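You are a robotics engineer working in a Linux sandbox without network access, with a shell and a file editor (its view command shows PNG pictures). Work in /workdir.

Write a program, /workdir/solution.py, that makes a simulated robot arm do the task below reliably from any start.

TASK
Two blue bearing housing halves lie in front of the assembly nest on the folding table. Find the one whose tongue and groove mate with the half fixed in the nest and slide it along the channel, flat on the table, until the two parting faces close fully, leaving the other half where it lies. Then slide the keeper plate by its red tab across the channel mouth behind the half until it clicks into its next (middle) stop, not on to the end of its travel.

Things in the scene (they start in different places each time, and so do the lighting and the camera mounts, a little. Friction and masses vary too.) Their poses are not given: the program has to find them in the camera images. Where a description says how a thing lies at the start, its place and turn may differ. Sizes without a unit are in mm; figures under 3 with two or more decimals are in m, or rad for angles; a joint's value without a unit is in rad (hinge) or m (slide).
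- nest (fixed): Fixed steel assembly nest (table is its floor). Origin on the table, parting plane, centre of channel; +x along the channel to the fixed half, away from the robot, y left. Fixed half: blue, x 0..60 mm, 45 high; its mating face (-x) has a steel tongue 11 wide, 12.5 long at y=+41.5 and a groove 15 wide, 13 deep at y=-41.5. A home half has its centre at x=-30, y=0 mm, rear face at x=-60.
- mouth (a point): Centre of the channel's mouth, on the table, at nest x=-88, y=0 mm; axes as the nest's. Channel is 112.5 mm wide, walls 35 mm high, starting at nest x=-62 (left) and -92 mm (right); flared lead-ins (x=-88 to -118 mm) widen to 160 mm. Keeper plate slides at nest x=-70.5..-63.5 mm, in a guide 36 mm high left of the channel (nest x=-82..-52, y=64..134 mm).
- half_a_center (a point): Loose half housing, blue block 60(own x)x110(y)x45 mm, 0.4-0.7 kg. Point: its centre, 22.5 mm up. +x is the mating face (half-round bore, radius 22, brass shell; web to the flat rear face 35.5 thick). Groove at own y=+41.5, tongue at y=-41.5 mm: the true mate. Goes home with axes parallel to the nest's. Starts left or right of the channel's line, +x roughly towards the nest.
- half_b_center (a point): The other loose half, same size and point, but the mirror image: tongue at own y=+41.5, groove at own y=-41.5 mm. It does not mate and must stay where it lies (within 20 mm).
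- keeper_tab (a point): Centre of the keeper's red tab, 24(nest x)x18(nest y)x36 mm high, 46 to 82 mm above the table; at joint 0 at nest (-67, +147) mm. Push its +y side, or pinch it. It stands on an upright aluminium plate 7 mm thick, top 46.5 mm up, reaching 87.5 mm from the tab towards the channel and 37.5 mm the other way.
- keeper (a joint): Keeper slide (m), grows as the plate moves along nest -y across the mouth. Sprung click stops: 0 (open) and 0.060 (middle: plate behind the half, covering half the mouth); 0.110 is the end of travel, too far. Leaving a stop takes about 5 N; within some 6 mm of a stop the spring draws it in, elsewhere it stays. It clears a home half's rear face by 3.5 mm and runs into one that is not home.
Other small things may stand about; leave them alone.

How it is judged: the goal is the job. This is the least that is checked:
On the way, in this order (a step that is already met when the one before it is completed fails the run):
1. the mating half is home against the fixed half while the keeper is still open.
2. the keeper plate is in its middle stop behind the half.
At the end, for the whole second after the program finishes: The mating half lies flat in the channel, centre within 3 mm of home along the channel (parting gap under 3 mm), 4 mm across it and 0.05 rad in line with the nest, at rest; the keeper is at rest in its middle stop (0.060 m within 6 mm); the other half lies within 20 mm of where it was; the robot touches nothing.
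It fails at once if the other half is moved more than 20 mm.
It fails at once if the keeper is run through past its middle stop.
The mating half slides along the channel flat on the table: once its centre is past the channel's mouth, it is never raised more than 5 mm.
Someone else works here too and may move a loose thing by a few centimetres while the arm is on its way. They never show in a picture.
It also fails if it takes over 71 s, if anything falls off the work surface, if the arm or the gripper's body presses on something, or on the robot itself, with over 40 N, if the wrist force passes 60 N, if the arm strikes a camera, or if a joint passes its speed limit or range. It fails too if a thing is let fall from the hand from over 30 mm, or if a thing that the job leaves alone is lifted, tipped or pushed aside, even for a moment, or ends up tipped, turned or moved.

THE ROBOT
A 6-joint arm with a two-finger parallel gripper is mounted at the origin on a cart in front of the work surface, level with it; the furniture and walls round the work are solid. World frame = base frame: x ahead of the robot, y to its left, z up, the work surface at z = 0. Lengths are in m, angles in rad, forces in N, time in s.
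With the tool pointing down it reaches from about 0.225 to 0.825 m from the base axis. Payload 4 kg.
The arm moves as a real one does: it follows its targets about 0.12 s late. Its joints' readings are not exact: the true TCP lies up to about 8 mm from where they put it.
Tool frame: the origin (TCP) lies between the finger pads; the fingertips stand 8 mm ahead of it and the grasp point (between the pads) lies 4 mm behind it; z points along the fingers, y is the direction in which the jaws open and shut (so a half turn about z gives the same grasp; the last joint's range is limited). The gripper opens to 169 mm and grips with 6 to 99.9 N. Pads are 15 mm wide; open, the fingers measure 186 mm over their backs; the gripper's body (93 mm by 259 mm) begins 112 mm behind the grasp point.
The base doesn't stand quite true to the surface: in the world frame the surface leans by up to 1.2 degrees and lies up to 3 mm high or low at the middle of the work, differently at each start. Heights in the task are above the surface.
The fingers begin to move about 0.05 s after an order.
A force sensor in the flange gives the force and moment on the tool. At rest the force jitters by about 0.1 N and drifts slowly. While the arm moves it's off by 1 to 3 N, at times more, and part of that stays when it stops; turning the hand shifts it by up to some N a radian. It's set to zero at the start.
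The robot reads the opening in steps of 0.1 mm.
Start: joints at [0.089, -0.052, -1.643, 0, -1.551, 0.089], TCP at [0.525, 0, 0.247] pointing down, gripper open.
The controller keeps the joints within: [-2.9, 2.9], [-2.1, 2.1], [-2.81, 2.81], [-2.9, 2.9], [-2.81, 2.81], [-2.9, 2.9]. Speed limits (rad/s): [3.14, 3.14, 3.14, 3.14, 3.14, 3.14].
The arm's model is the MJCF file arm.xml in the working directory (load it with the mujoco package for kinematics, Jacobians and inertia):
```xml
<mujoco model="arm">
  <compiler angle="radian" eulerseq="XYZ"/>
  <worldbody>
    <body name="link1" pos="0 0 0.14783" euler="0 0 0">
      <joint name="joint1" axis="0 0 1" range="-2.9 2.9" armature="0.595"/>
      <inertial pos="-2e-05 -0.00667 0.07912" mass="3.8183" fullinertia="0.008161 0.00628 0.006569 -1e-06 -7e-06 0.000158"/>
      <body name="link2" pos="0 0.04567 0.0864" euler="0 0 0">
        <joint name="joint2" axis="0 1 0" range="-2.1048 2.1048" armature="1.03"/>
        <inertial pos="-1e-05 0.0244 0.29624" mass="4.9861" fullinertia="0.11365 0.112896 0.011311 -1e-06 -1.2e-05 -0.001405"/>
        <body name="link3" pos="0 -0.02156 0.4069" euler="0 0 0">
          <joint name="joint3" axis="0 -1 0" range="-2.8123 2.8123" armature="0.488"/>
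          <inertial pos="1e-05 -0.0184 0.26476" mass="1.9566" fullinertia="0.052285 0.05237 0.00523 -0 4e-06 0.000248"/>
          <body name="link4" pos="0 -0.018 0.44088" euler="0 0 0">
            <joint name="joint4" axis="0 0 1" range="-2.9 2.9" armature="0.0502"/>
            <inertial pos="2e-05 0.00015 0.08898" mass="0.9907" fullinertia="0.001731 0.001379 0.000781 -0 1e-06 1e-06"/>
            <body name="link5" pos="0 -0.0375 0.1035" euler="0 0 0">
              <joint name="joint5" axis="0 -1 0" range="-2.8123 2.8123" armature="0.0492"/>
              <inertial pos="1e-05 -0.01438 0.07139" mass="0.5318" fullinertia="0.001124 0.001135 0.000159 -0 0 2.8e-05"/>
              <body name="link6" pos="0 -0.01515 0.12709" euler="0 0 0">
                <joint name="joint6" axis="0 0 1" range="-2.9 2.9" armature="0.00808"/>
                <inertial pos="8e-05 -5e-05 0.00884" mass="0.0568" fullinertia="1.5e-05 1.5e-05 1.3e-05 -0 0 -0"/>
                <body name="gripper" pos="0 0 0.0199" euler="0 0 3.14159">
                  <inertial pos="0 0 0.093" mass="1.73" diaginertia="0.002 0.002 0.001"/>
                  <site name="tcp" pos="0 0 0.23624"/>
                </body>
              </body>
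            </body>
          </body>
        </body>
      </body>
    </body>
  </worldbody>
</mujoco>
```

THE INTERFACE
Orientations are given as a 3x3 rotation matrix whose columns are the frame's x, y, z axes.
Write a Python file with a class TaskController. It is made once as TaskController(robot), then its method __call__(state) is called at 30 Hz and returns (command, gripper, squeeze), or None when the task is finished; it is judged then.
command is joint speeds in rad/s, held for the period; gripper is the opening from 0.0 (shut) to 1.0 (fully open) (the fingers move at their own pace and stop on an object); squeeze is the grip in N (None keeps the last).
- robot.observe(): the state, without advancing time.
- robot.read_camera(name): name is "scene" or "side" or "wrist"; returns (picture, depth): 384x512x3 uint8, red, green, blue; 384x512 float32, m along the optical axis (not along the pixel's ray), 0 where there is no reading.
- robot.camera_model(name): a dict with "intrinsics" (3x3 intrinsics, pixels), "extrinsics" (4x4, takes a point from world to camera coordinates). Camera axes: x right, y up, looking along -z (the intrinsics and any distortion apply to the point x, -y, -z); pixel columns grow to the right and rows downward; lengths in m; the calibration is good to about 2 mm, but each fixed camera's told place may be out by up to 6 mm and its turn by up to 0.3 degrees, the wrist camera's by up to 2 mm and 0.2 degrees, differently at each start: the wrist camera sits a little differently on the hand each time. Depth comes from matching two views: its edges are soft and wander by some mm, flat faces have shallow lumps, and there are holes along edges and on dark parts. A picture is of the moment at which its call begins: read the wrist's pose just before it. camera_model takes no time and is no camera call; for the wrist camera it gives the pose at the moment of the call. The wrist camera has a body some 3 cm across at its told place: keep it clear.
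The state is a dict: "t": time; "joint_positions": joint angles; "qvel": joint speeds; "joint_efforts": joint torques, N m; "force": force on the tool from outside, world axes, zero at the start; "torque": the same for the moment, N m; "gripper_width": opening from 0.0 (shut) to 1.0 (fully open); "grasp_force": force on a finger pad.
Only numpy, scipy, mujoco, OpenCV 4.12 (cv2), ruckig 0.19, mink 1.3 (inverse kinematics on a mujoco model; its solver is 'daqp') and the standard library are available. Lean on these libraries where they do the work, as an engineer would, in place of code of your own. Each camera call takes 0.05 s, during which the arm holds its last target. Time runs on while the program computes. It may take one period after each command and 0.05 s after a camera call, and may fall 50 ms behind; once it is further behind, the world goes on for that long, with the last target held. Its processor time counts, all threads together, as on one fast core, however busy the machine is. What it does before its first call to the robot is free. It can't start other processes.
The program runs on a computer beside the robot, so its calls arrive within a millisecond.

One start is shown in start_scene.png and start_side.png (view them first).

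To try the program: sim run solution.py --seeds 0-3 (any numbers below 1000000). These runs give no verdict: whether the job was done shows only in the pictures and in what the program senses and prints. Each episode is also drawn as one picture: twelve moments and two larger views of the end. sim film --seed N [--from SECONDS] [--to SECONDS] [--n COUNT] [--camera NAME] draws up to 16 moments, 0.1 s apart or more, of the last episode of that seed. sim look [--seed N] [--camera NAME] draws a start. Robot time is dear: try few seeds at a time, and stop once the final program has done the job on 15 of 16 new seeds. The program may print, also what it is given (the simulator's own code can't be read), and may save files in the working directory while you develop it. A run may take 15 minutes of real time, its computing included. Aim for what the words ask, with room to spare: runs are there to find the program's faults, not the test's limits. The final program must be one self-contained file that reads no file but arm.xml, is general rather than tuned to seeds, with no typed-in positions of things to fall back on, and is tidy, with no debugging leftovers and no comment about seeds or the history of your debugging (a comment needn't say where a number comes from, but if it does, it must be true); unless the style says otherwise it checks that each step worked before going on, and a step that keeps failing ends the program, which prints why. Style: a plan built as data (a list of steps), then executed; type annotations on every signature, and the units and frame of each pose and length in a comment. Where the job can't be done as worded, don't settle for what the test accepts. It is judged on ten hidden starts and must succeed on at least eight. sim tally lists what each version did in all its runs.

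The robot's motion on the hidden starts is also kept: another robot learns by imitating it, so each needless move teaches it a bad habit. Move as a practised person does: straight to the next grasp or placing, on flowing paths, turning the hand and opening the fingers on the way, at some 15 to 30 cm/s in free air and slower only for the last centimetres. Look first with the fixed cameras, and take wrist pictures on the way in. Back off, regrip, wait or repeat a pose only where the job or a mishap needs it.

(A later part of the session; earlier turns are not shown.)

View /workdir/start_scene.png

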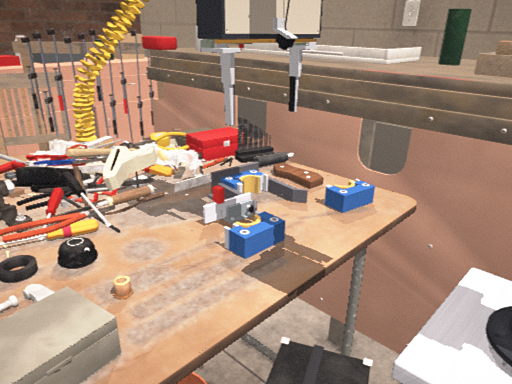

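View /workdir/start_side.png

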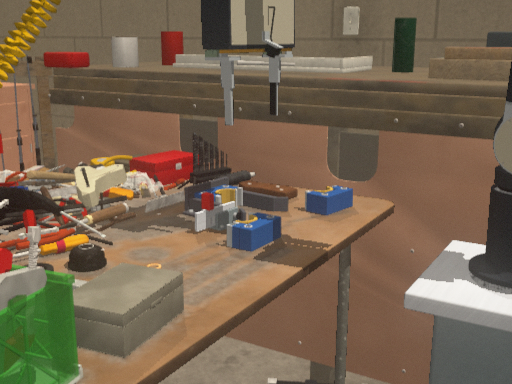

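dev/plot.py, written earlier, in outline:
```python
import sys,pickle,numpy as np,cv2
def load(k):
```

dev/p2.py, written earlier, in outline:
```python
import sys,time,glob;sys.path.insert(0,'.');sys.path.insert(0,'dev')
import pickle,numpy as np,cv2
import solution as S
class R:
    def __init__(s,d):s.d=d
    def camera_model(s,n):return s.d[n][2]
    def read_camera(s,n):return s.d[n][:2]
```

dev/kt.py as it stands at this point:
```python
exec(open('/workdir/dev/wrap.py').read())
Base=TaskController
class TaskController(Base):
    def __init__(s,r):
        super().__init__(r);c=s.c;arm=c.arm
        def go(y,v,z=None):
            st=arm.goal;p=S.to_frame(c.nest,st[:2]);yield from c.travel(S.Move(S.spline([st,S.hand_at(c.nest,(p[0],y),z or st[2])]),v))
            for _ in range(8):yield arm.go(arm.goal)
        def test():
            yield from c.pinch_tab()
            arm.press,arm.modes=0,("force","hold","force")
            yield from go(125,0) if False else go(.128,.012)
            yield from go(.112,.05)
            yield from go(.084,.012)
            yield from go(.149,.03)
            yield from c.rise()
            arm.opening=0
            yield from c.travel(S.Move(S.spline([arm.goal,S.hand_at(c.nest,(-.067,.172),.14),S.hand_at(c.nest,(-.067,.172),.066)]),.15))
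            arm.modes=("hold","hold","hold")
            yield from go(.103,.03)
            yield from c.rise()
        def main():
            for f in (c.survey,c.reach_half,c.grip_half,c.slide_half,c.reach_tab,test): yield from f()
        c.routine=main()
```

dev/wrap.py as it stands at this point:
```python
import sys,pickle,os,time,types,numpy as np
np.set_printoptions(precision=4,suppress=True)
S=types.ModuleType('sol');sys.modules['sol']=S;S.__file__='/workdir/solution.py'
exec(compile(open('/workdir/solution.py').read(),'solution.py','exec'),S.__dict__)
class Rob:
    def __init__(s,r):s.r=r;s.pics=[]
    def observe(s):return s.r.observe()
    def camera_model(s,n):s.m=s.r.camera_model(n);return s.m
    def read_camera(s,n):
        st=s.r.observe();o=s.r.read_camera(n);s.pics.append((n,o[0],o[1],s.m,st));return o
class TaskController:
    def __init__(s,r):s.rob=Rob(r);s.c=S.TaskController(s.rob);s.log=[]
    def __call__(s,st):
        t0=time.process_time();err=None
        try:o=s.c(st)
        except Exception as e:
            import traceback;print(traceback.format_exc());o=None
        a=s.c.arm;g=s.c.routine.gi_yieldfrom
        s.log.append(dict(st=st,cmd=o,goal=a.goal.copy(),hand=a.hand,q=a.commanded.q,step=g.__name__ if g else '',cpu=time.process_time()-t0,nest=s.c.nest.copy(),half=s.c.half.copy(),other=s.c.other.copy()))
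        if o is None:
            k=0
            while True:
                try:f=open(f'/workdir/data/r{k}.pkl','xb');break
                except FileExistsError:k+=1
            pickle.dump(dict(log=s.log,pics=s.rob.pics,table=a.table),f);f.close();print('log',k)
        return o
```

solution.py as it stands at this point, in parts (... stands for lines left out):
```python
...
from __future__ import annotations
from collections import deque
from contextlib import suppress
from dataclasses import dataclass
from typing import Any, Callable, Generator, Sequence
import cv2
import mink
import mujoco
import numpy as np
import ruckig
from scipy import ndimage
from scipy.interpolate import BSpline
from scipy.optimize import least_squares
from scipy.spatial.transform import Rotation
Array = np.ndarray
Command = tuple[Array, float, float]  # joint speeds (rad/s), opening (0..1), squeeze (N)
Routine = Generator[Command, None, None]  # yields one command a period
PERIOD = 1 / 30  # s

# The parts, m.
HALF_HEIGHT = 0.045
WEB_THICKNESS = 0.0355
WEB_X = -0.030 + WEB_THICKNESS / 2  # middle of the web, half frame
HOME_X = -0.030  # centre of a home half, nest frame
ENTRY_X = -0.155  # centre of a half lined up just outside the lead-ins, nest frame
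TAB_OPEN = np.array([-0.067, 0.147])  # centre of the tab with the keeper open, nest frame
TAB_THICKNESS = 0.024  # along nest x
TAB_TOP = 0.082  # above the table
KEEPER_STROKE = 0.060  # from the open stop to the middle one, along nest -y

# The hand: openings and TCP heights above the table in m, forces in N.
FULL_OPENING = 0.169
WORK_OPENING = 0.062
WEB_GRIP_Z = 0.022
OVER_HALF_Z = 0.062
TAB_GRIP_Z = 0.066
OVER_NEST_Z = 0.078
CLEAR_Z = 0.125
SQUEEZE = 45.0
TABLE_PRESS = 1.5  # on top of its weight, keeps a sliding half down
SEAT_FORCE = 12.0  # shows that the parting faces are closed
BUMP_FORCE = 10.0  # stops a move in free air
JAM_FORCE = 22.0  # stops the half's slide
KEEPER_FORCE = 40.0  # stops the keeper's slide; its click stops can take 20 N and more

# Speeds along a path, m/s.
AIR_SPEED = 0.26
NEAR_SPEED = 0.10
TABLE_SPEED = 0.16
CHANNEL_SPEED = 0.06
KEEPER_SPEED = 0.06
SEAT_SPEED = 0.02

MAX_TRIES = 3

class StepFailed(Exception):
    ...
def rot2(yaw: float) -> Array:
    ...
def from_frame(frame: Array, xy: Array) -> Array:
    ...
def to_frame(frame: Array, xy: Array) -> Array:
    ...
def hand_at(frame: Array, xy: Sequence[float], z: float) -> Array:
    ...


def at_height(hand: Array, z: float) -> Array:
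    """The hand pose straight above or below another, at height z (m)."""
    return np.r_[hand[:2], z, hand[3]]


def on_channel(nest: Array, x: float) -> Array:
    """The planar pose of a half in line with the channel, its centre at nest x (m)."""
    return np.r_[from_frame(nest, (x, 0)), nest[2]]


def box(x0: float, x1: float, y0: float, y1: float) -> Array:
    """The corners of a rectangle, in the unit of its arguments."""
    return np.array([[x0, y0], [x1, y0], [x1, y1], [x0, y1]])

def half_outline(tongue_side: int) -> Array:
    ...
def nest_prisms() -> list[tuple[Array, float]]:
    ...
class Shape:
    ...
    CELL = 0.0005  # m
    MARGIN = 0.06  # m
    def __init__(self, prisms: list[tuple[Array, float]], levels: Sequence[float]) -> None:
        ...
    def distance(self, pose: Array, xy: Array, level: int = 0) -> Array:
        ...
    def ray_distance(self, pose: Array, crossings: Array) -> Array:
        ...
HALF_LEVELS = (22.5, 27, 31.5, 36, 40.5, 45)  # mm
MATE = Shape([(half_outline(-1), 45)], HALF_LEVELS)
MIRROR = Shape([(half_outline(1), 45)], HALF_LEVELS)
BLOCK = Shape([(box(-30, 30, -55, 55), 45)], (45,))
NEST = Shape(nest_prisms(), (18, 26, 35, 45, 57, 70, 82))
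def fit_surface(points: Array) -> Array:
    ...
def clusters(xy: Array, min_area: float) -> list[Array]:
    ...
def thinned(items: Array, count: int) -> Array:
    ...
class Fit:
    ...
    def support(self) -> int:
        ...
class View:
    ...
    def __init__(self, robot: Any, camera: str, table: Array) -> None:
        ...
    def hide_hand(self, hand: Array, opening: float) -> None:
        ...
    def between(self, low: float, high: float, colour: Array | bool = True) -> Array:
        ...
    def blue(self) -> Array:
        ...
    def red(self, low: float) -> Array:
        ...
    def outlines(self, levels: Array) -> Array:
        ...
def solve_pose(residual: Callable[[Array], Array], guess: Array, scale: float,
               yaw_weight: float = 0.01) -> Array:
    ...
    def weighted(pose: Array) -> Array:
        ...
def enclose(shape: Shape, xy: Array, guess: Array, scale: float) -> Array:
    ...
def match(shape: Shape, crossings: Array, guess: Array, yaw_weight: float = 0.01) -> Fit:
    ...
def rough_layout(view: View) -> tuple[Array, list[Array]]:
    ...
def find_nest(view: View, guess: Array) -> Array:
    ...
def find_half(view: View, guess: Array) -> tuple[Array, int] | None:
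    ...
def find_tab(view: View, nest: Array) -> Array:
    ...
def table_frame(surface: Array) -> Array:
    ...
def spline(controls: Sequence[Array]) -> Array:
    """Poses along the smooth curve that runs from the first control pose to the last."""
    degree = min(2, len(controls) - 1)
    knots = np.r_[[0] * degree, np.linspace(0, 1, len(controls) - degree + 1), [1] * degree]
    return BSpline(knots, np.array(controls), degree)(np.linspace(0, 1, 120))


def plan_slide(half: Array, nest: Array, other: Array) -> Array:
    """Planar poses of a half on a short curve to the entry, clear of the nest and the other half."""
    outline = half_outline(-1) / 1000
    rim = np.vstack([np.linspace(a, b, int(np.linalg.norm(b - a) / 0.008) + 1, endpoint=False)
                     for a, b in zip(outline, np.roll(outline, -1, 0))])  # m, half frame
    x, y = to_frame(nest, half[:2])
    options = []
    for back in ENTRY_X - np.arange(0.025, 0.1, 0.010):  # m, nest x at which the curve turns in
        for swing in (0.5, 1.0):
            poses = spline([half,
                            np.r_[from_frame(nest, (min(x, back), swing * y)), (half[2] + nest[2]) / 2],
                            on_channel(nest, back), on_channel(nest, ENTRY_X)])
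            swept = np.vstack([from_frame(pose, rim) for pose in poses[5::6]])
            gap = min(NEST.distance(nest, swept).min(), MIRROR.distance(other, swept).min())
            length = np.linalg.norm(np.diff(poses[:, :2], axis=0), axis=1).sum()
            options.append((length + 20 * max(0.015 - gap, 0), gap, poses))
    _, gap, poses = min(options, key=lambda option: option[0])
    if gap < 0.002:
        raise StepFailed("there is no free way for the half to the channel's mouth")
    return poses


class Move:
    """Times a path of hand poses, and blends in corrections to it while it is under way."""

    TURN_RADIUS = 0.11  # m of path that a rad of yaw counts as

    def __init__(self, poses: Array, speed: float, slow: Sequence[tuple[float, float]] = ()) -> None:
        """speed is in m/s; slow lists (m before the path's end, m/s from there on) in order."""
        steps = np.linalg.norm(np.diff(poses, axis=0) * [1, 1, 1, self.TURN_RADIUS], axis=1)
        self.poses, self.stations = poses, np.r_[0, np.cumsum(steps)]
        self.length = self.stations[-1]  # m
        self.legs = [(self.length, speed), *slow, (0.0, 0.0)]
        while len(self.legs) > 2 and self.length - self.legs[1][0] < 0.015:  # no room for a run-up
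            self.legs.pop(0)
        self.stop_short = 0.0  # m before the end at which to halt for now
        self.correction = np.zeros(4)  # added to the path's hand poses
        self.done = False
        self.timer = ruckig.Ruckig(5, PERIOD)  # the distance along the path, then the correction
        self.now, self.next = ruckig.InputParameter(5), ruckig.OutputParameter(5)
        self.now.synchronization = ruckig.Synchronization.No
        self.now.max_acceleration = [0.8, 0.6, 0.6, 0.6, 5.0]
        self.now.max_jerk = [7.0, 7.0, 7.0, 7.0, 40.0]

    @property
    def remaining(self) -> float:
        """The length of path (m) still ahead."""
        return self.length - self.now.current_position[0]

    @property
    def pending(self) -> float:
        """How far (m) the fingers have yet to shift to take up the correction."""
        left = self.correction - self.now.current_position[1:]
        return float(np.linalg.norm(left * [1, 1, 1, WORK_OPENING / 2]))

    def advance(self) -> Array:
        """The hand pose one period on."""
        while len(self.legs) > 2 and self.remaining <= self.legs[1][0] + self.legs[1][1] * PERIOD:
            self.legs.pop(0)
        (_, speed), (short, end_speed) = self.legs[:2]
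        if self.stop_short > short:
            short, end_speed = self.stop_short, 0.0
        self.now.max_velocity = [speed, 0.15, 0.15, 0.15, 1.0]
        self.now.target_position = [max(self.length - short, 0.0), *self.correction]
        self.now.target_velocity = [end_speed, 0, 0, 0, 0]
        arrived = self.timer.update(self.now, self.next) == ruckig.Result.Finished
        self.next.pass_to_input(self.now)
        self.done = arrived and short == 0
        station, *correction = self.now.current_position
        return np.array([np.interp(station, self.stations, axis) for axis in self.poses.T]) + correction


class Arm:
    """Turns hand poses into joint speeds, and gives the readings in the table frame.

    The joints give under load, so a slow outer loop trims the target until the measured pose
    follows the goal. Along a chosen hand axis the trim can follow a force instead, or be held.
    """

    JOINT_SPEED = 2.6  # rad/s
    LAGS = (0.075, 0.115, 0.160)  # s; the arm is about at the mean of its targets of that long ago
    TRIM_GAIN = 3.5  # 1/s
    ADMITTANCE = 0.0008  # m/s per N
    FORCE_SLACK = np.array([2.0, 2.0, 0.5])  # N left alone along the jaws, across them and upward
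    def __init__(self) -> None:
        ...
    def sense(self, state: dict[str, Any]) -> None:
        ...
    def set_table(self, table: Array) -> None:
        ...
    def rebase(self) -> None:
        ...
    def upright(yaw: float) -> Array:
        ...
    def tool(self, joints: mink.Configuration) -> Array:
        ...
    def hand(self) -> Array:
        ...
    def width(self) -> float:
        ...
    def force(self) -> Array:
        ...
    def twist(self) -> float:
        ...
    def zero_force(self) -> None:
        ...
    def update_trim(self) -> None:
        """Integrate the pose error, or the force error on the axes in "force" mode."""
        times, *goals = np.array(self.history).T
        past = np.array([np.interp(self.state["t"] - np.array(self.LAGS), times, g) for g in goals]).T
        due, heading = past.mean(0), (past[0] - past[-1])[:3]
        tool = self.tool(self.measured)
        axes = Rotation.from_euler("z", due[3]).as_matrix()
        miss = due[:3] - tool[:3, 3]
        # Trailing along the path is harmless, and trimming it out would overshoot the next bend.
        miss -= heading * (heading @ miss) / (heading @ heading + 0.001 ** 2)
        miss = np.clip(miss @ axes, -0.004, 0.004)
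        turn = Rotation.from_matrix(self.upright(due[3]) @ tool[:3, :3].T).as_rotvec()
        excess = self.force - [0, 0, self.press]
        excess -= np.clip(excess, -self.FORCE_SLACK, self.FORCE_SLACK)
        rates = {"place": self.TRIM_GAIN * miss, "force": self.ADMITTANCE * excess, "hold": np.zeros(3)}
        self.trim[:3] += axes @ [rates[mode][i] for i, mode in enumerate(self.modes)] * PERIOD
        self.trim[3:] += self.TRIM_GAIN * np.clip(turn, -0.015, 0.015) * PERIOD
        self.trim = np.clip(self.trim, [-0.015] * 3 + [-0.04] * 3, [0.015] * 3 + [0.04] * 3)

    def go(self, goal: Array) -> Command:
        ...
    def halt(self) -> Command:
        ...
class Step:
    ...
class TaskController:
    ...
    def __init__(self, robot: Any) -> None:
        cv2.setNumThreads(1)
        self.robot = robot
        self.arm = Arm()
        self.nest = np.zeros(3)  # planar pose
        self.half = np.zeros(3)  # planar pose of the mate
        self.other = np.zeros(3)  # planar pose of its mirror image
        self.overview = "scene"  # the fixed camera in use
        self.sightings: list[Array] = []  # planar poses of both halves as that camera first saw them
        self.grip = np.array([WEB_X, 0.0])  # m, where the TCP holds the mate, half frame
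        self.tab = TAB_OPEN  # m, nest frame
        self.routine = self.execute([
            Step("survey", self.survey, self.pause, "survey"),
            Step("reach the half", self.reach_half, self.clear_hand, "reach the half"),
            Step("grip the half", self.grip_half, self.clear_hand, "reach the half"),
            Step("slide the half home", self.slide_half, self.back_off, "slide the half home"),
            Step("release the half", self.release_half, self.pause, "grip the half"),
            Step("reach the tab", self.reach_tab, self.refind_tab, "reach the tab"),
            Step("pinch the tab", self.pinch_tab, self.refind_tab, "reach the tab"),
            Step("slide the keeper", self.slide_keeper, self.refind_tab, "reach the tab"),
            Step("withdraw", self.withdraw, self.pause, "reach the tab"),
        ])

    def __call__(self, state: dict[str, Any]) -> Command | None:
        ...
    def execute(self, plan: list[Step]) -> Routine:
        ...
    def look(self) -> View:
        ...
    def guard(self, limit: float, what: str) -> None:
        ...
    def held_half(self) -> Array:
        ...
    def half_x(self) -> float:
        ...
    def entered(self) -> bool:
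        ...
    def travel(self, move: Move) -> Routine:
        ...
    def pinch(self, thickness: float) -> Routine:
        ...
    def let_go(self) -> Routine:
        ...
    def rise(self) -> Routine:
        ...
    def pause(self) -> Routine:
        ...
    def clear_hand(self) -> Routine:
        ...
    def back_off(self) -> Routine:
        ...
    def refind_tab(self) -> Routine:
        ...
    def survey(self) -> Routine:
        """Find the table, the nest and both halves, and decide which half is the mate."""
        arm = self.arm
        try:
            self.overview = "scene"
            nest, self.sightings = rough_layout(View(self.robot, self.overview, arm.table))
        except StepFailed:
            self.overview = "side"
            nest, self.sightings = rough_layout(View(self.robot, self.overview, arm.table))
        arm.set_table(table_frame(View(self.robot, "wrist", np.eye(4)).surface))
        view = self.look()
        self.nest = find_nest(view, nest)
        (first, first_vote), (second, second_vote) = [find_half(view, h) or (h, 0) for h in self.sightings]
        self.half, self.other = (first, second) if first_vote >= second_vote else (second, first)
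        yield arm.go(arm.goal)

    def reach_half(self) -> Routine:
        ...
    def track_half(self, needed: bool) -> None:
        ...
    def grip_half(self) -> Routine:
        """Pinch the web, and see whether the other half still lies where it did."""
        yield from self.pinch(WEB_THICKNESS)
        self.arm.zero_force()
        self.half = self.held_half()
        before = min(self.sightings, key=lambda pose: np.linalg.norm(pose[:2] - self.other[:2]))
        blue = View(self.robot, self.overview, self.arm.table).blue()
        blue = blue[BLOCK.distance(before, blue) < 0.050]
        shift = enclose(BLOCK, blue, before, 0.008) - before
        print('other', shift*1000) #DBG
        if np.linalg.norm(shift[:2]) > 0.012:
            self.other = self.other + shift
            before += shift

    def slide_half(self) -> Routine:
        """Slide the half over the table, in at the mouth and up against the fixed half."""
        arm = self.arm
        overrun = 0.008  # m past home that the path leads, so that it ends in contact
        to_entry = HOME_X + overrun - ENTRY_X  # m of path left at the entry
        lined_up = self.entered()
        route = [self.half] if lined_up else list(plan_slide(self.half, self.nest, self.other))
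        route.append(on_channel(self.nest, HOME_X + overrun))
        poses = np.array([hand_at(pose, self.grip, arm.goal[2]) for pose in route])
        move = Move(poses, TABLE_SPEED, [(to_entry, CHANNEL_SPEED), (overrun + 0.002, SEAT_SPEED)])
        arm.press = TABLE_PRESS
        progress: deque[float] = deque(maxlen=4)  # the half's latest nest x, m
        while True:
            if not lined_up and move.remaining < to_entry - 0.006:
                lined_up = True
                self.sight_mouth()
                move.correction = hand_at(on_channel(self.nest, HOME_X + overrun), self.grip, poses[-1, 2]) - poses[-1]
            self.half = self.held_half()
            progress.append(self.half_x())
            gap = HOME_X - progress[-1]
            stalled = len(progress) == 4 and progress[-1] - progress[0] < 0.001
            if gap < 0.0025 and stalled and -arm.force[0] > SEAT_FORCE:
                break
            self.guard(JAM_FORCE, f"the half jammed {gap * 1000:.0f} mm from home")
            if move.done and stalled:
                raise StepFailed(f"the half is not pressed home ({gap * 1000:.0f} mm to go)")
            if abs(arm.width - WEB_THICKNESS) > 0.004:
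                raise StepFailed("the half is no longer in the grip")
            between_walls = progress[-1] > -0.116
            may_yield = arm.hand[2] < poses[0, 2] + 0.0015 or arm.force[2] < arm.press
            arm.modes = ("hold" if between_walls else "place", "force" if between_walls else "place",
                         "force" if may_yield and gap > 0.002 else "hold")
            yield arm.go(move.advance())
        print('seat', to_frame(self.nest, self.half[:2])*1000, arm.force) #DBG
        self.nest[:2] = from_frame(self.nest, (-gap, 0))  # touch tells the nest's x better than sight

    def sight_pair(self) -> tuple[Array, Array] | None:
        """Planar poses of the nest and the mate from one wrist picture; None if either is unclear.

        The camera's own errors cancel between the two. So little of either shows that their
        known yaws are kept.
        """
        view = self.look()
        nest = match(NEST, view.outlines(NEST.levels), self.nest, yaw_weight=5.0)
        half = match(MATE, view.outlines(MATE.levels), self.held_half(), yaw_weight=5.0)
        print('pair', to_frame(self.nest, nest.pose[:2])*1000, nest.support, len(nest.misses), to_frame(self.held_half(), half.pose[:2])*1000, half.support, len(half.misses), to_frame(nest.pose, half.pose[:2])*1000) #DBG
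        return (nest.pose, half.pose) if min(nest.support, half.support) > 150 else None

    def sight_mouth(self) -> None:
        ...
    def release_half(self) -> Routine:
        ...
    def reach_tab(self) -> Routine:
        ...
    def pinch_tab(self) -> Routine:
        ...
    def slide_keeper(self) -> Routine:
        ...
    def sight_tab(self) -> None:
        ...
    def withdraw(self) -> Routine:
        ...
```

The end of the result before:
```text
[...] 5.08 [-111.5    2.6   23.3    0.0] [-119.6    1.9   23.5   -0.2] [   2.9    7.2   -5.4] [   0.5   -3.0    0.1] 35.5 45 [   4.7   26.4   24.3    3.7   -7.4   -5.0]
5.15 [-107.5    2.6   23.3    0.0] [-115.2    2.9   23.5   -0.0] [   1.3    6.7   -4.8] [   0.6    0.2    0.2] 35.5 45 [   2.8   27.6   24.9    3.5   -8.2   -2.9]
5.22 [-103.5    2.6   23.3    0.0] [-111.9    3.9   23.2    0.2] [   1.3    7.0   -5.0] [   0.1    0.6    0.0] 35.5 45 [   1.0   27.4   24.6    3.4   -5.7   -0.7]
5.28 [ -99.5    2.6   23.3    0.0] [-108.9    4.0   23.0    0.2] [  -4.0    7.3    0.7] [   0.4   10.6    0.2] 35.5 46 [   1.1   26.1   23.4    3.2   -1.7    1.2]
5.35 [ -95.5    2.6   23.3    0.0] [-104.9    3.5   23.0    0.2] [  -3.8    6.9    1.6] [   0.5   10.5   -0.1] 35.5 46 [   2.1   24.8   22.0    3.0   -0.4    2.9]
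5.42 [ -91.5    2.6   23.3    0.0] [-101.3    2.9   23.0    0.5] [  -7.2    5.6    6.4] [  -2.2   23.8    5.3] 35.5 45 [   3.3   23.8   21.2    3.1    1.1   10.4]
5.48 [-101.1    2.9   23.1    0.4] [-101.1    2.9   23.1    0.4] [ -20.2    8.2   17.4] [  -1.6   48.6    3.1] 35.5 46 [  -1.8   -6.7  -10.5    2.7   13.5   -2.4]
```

```bash
cd /workdir; cat > dev/o.py <<'E'
import sys;sys.path.insert(0,'dev')
from plot import *
from p2 import R
rows=[]
for r in (3,6,5):
  d,L,t,G,H,F=load(r);row=[]
  for p in [p for p in d['pics'] if p[0]=='scene']:
    v=S.View(R({'scene':p[1:4]}),'scene',d['table']);b=S.to_frame(L[5]['other'],v.blue())
    im=np.full((384,384,3),255,np.uint8)
    for q in b:cv2.circle(im,(int(192-q[1]*1500),int(192-q[0]*1500)),1,(0,0,255),-1)
    cv2.rectangle(im,(192-82,192-45),(192+82,192+45),(0,0,0));row+=[p[1],im]
  rows.append(np.hstack(row))
cv2.imwrite('pics/b.png',np.vstack(rows)[...,::-1])
E
python dev/o.py
```

View /workdir/pics/b.png

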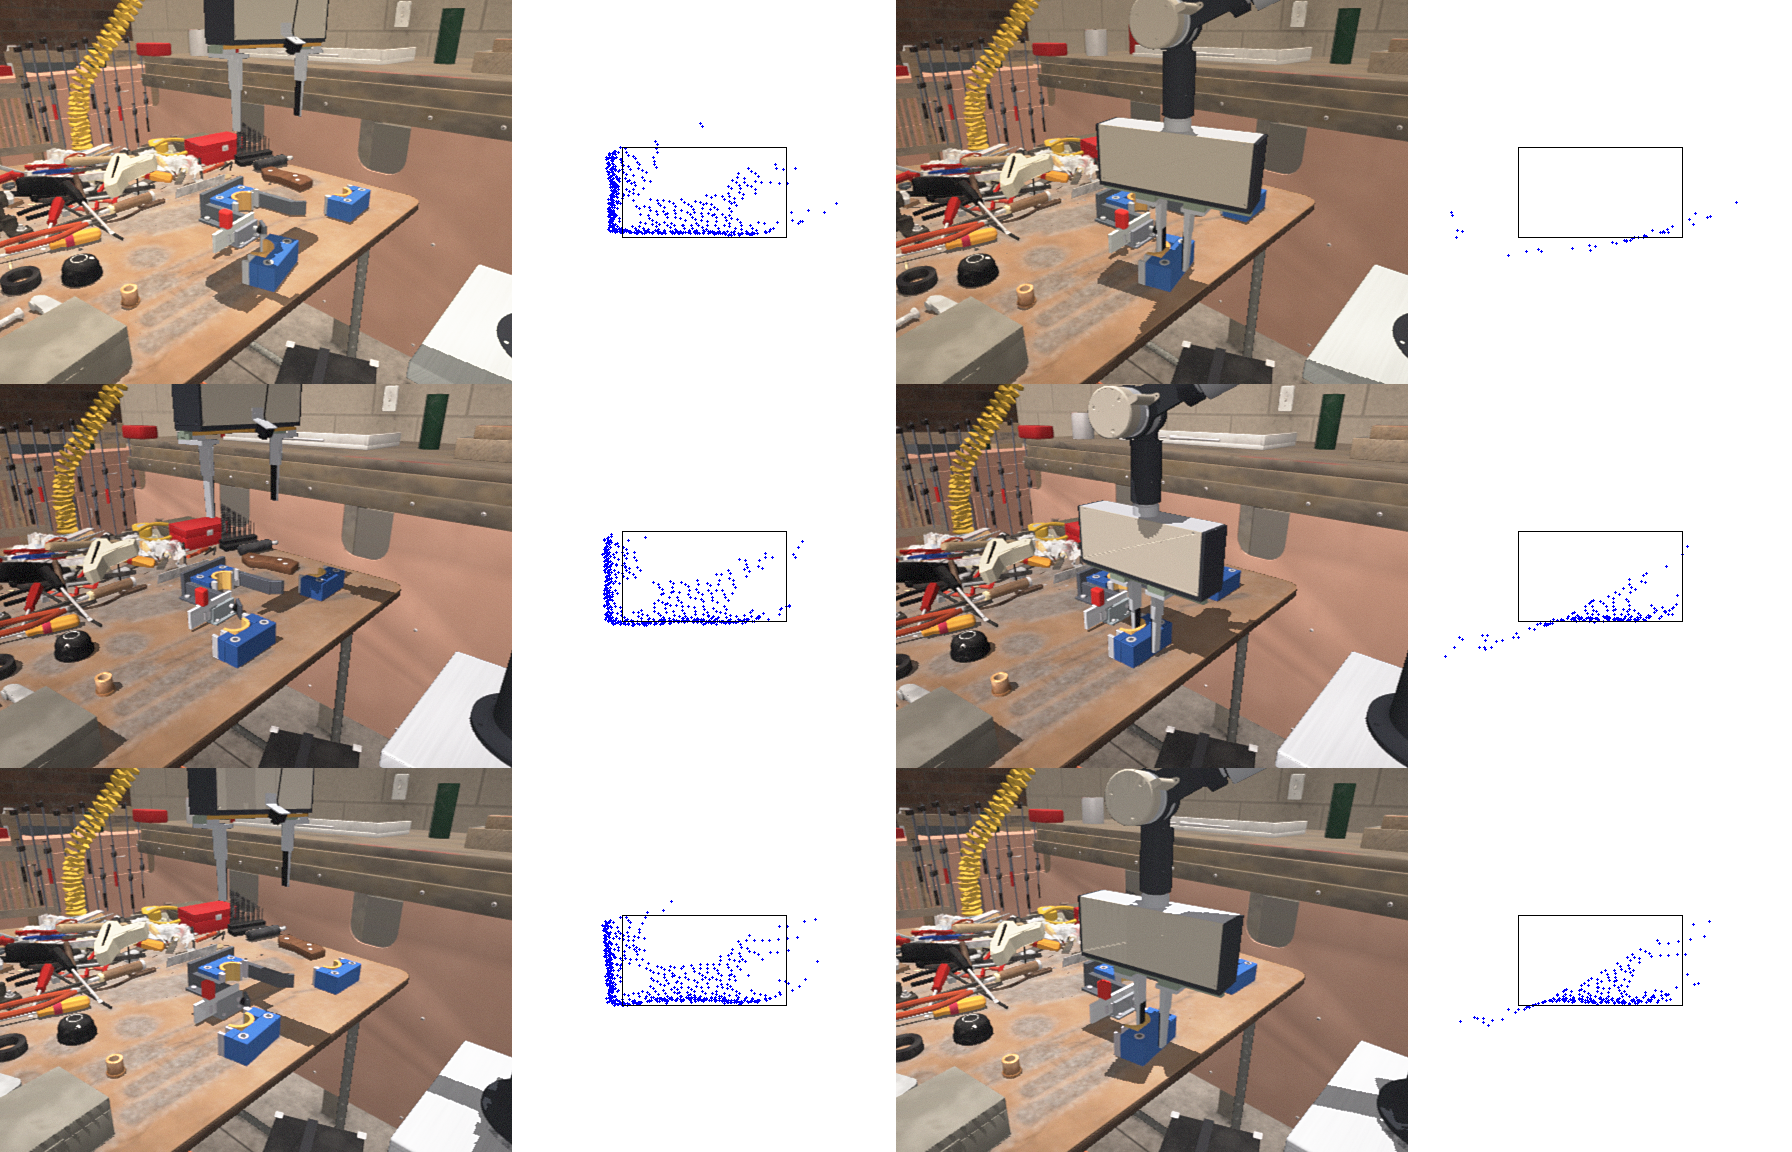

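```bash
cd /workdir; cat > dev/ed.py <<'E'
s=open('/workdir/solution.py').read()
def rep(a,b):
    global s
    assert s.count(a)==1,(s.count(a),a)
    s=s.replace(a,b)
def between(a,b,new):
    global s
    i=s.index(a);j=s.index(b,i)
    s=s[:i]+new+s[j:]
def save():open('/workdir/solution.py','w').write(s)
E
python - <<'E'
exec(open('dev/ed.py').read())
between('        try:\n            self.overview','        arm.set_table','''        try:
            nest, halves = rough_layout(View(self.robot, "scene", arm.table))
        except StepFailed:
            nest, halves = rough_layout(View(self.robot, "side", arm.table))
''')
rep("for h in self.sightings]","for h in halves]")
between('        self.overview = "scene"  #','        self.grip = np.array([WEB_X, 0.0])  # m,','')
between('        before = min(self.sightings','\n    def slide_half','')
rep("Pinch the web, and see whether the other half still lies where it did.","Pinch the web.")
rep("TRIM_GAIN = 3.5  # 1/s","TRIM_GAIN = 2.5  # 1/s\n    TILT_SLACK = 0.0025  # rad left alone, as the sticky wrist joints would hunt")
rep("ADMITTANCE = 0.0008  # m/s per N","ADMITTANCE = np.array([0.0008, 0.0008, 0.0004])  # m/s per N, along the jaws, across them, upward")
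rep("# N left alone along the jaws, across them and upward","# N left alone on the same axes")
rep("        excess = self.force - [0","        turn[:2] -= np.clip(turn[:2], -self.TILT_SLACK, self.TILT_SLACK)\n        excess = self.force - [0")
rep("OVER_HALF_Z = 0.062","CARRY_LIFT = 0.008\nOVER_HALF_Z = 0.062")
rep("TABLE_SPEED = 0.16","CARRY_SPEED = 0.19")
rep('''def plan_slide(''','''def plan_carry(''')
rep('''def on_channel(nest: Array, x: float) -> Array:
    """The planar pose of a half in line with the channel, its centre at nest x (m)."""
    return np.r_[from_frame(nest, (x, 0)), nest[2]]
''','''def on_channel(nest: Array, x: float) -> Array:
    """The planar pose in which a half should pass through nest x (m) on its way home."""
    return np.r_[from_frame(nest, (x, np.interp(x, *WEAVE))), nest[2]]
''')
rep("TAB_OPEN = np","""# A corner can catch on the square front end of either wall, so the half keeps a little left as it
# meets the right wall, and a little right as it meets the left one: its centre's nest x, then y.
WEAVE = ((-0.126, -0.108, -0.092, -0.072), (0.0009, -0.0006, -0.0006, 0.0))
PAST_WALL_ENDS_X = -0.088  # centre of a half whose face is between both walls, nest frame
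TAB_OPEN = np""")
between("    def slide_half","    def sight_pair",'''    def route_home(self, end_x: float) -> Array:
        """Hand poses that take the held half to the entry, then along the channel to nest end_x (m)."""
        z = self.arm.goal[2]
        if self.entered():
            start_x, poses = self.half_x(), [self.arm.goal]
        else:
            curve = plan_carry(self.half, self.nest, self.other)
            lifts = CARRY_LIFT * np.sin(np.linspace(0, np.pi, len(curve))) ** 2
            start_x, poses = ENTRY_X, [hand_at(p, self.grip, z + lift) for p, lift in zip(curve, lifts)]
        stations = np.linspace(min(start_x + 0.004, end_x - 0.002), end_x, 60)
        return np.array(poses + [hand_at(on_channel(self.nest, x), self.grip, z) for x in stations])

    def slide_half(self) -> Routine:
        """Skim the half round to the entry, set it down and slide it up against the fixed half."""
        arm = self.arm
        overrun = 0.010  # m past home that the path leads, so that it ends in contact
        to_entry = HOME_X + overrun - ENTRY_X  # m of path left at the entry
        route = self.route_home(HOME_X + overrun)
        move = Move(route, CARRY_SPEED, [(to_entry, CHANNEL_SPEED), (overrun + 0.002, SEAT_SPEED)])
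        sliding = self.entered()
        arm.press = TABLE_PRESS
        progress: deque[float] = deque(maxlen=4)  # the half's latest nest x, m
        while True:
            if not sliding and move.remaining < to_entry - 0.006:
                sliding = True
                self.sight_mouth()
                end = hand_at(on_channel(self.nest, HOME_X + overrun), self.grip, route[-1, 2])
                move.correction = end - route[-1]
            self.half = self.held_half()
            progress.append(self.half_x())
            gap = HOME_X - progress[-1]  # m
            stalled = len(progress) == 4 and progress[-1] - progress[0] < 0.001
            if gap < 0.003 and stalled and -arm.force[0] > SEAT_FORCE:
                break
            self.guard(JAM_FORCE, f"the half jammed {gap * 1000:.0f} mm from home")
            if move.done and stalled:
                raise StepFailed(f"the half is not pressed home ({gap * 1000:.0f} mm to go)")
            if abs(arm.width - WEB_THICKNESS) > 0.004:
                raise StepFailed("the half is no longer in the grip")
            if sliding:
                riding_up = arm.hand[2] > route[0, 2] + 0.0015 and arm.force[2] > arm.press
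                arm.modes = ("hold", "force" if progress[-1] > PAST_WALL_ENDS_X else "place",
                             "hold" if riding_up or gap < 0.002 else "force")
            yield arm.go(move.advance())
        print('seat', to_frame(self.nest, self.half[:2])*1000, arm.force) #DBG
        self.nest[:2] = from_frame(self.nest, (-gap, 0))  # touch tells the nest's x better than sight

''')
save()
E
python - <<'E'
s=open('/workdir/dev/wrap.py').read()
s=s.replace("        if o is None:\n","""        if o is None:
            try:
                m=s.rob.pics[0];cur=S.View(s.rob,'scene',a.table).blue()
                class R:
                    def camera_model(_,n):return m[3]
                    def read_camera(_,n):return m[1],m[2]
                old=S.View(R(),'scene',a.table).blue();f=lambda b:b[S.BLOCK.distance(s.c.other,b)<.05]
                print('other moved',(np.median(f(cur),0)-np.median(f(old),0))*1000,len(f(cur)),len(f(old)),'start',S.to_frame(s.c.nest,s.log[2]['half'][:2])*1000,S.to_frame(s.c.nest,s.c.other[:2])*1000)
            except Exception as e:print(e)
""")
open('/workdir/dev/wrap.py','w').write(s)
E
cat > dev/ch.py <<'E'
import sys;sys.path.insert(0,'dev')
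from plot import *
ims=[]
for r in sys.argv[1:]:
    d,L,t,G,H,F=load(r);k=np.array([l['step']=='slide_half' for l in L]);i0=np.argmax(k);F=F-F[i0-1]
    k&=H[:,0]>-185;x=H[k,0]+12.25+185;LL=[{'step':''}]*k.sum()
    ims.append(np.hstack([panel(x/10,np.c_[np.clip(H[k,1],-4,4),np.interp((H[k,0]+12.25)/1e3,*S.WEAVE)*1e3,np.clip(H[k,2]-H[i0,2],-4,4),H[k,3]],f'{r} y,aim,z,yaw vs cm from -185',LL,750),panel(x/10,F[k],'F',LL,750)]))
cv2.imwrite('pics/b.png',np.vstack(ims))
E
sim run dev/wrap.py --seeds 1-4; python dev/ch.py 7 8 9 10; python dev/plot.py 7
```

View /workdir/pics/b.png

View /workdir/pics/a.png

```text
seed 1: ran (11.7 s, 0.05 s of it while the program computed)
  peaks (forces smoothed over 0.04 s; joint_speed as a share of its limit): {'wrist_N': 36.03, 'joint_speed': 0.47}
  printed:
    track [-2.1948  0.6613  1.7638] 138
    track [-0.4286 -0.8657 -3.7911] 105
    pair [-2.936   0.1165] 704 704 [-1.6926  0.0477] 664 675 [-149.4435    0.973 ]
    seat [-29.0735  -1.1508] [-13.5625   0.1782   5.7622]
    pair [-1.9072 -0.1506] 1539 2356 [-6.5884  0.5226] 295 439 [-29.2418  -0.6375]
    keeper 0.059387558469105595
    Done: the half is home and the keeper is in its middle stop.
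    other moved [-0.0915 -1.0953] 570 563 start [-183.1903  164.0817] [-186.1279 -157.2419]
    log 9
seed 2: ran (11.45 s)
  peaks (forces smoothed over 0.04 s; joint_speed as a share of its limit): {'wrist_N': 28.99, 'joint_speed': 0.47}
  printed:
    track [ 1.043   1.5558 -5.3476] 149
    track [-0.1292  0.2351  6.935 ] 99
    pair [-0.4055  1.4665] 663 663 [0.4942 0.1583] 673 679 [-152.3494    0.1959]
    seat [-28.5187  -0.4883] [-12.4443   0.8661   8.5077]
    pair [-0.6416  0.3424] 1541 2474 [-4.9455 -0.0287] 300 422 [-29.1544  -1.0001]
    keeper 0.0597110983512566
    Done: the half is home and the keeper is in its middle stop.
    other moved [ 2.1809 -1.9847] 535 527 start [-193.8699  165.9689] [-181.3155 -156.4195]
    log 10
seed 3: ran (11.38 s)
  peaks (forces smoothed over 0.04 s; joint_speed as a share of its limit): {'wrist_N': 22.31, 'joint_speed': 0.42}
  printed:
    track [-0.6468  1.7471  1.9385] 150
    track [-0.5008  0.0241 -2.5667] 108
    pair [-1.8232  2.1215] 677 677 [-0.138   0.0241] 668 676 [-150.7626   -0.1198]
    seat [-30.1211  -2.0944] [-13.4495   1.8692   8.3377]
    pair [ 0.1117 -0.0931] 1577 2531 [-5.4715  0.6205] 352 487 [-30.2605  -1.3171]
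    keeper 0.05934102554365764
    Done: the half is home and the keeper is in its middle stop.
    other moved [-1.2273 -0.227 ] 595 587 start [-185.4814  164.2272] [-182.0196 -169.242 ]
    log 8
seed 4: ran (11.6 s, 0.05 s of it while the program computed)
  peaks (forces smoothed over 0.04 s; joint_speed as a share of its limit): {'wrist_N': 26.92, 'joint_speed': 0.59}
  printed:
    track [-2.3607  2.0377 -7.3148] 71
    track [-0.6609  0.0081  1.5121] 112
    pair [-2.8355  2.8829] 685 687 [-0.5824  0.3353] 681 681 [-150.988   -0.957]
    seat [-29.6229  -0.2513] [-13.1998  -1.1805   6.2008]
    pair [-0.2731 -0.3651] 1591 2562 [-5.3853  0.2366] 282 393 [-30.0628   0.2855]
    keeper 0.060414482820982746
    Done: the half is home and the keeper is in its middle stop.
    other moved [-0.888   0.6592] 1069 1080 start [-181.4749 -162.3561] [-191.8469  142.7656]
    log 7
seed 1 drawn, picture: /workdir/pics/film_17_1.png
seed 2 drawn, picture: /workdir/pics/film_17_2.png
seed 3 drawn, picture: /workdir/pics/film_17_3.png
seed 4 drawn, picture: /workdir/pics/film_17_4.png
4 run
```

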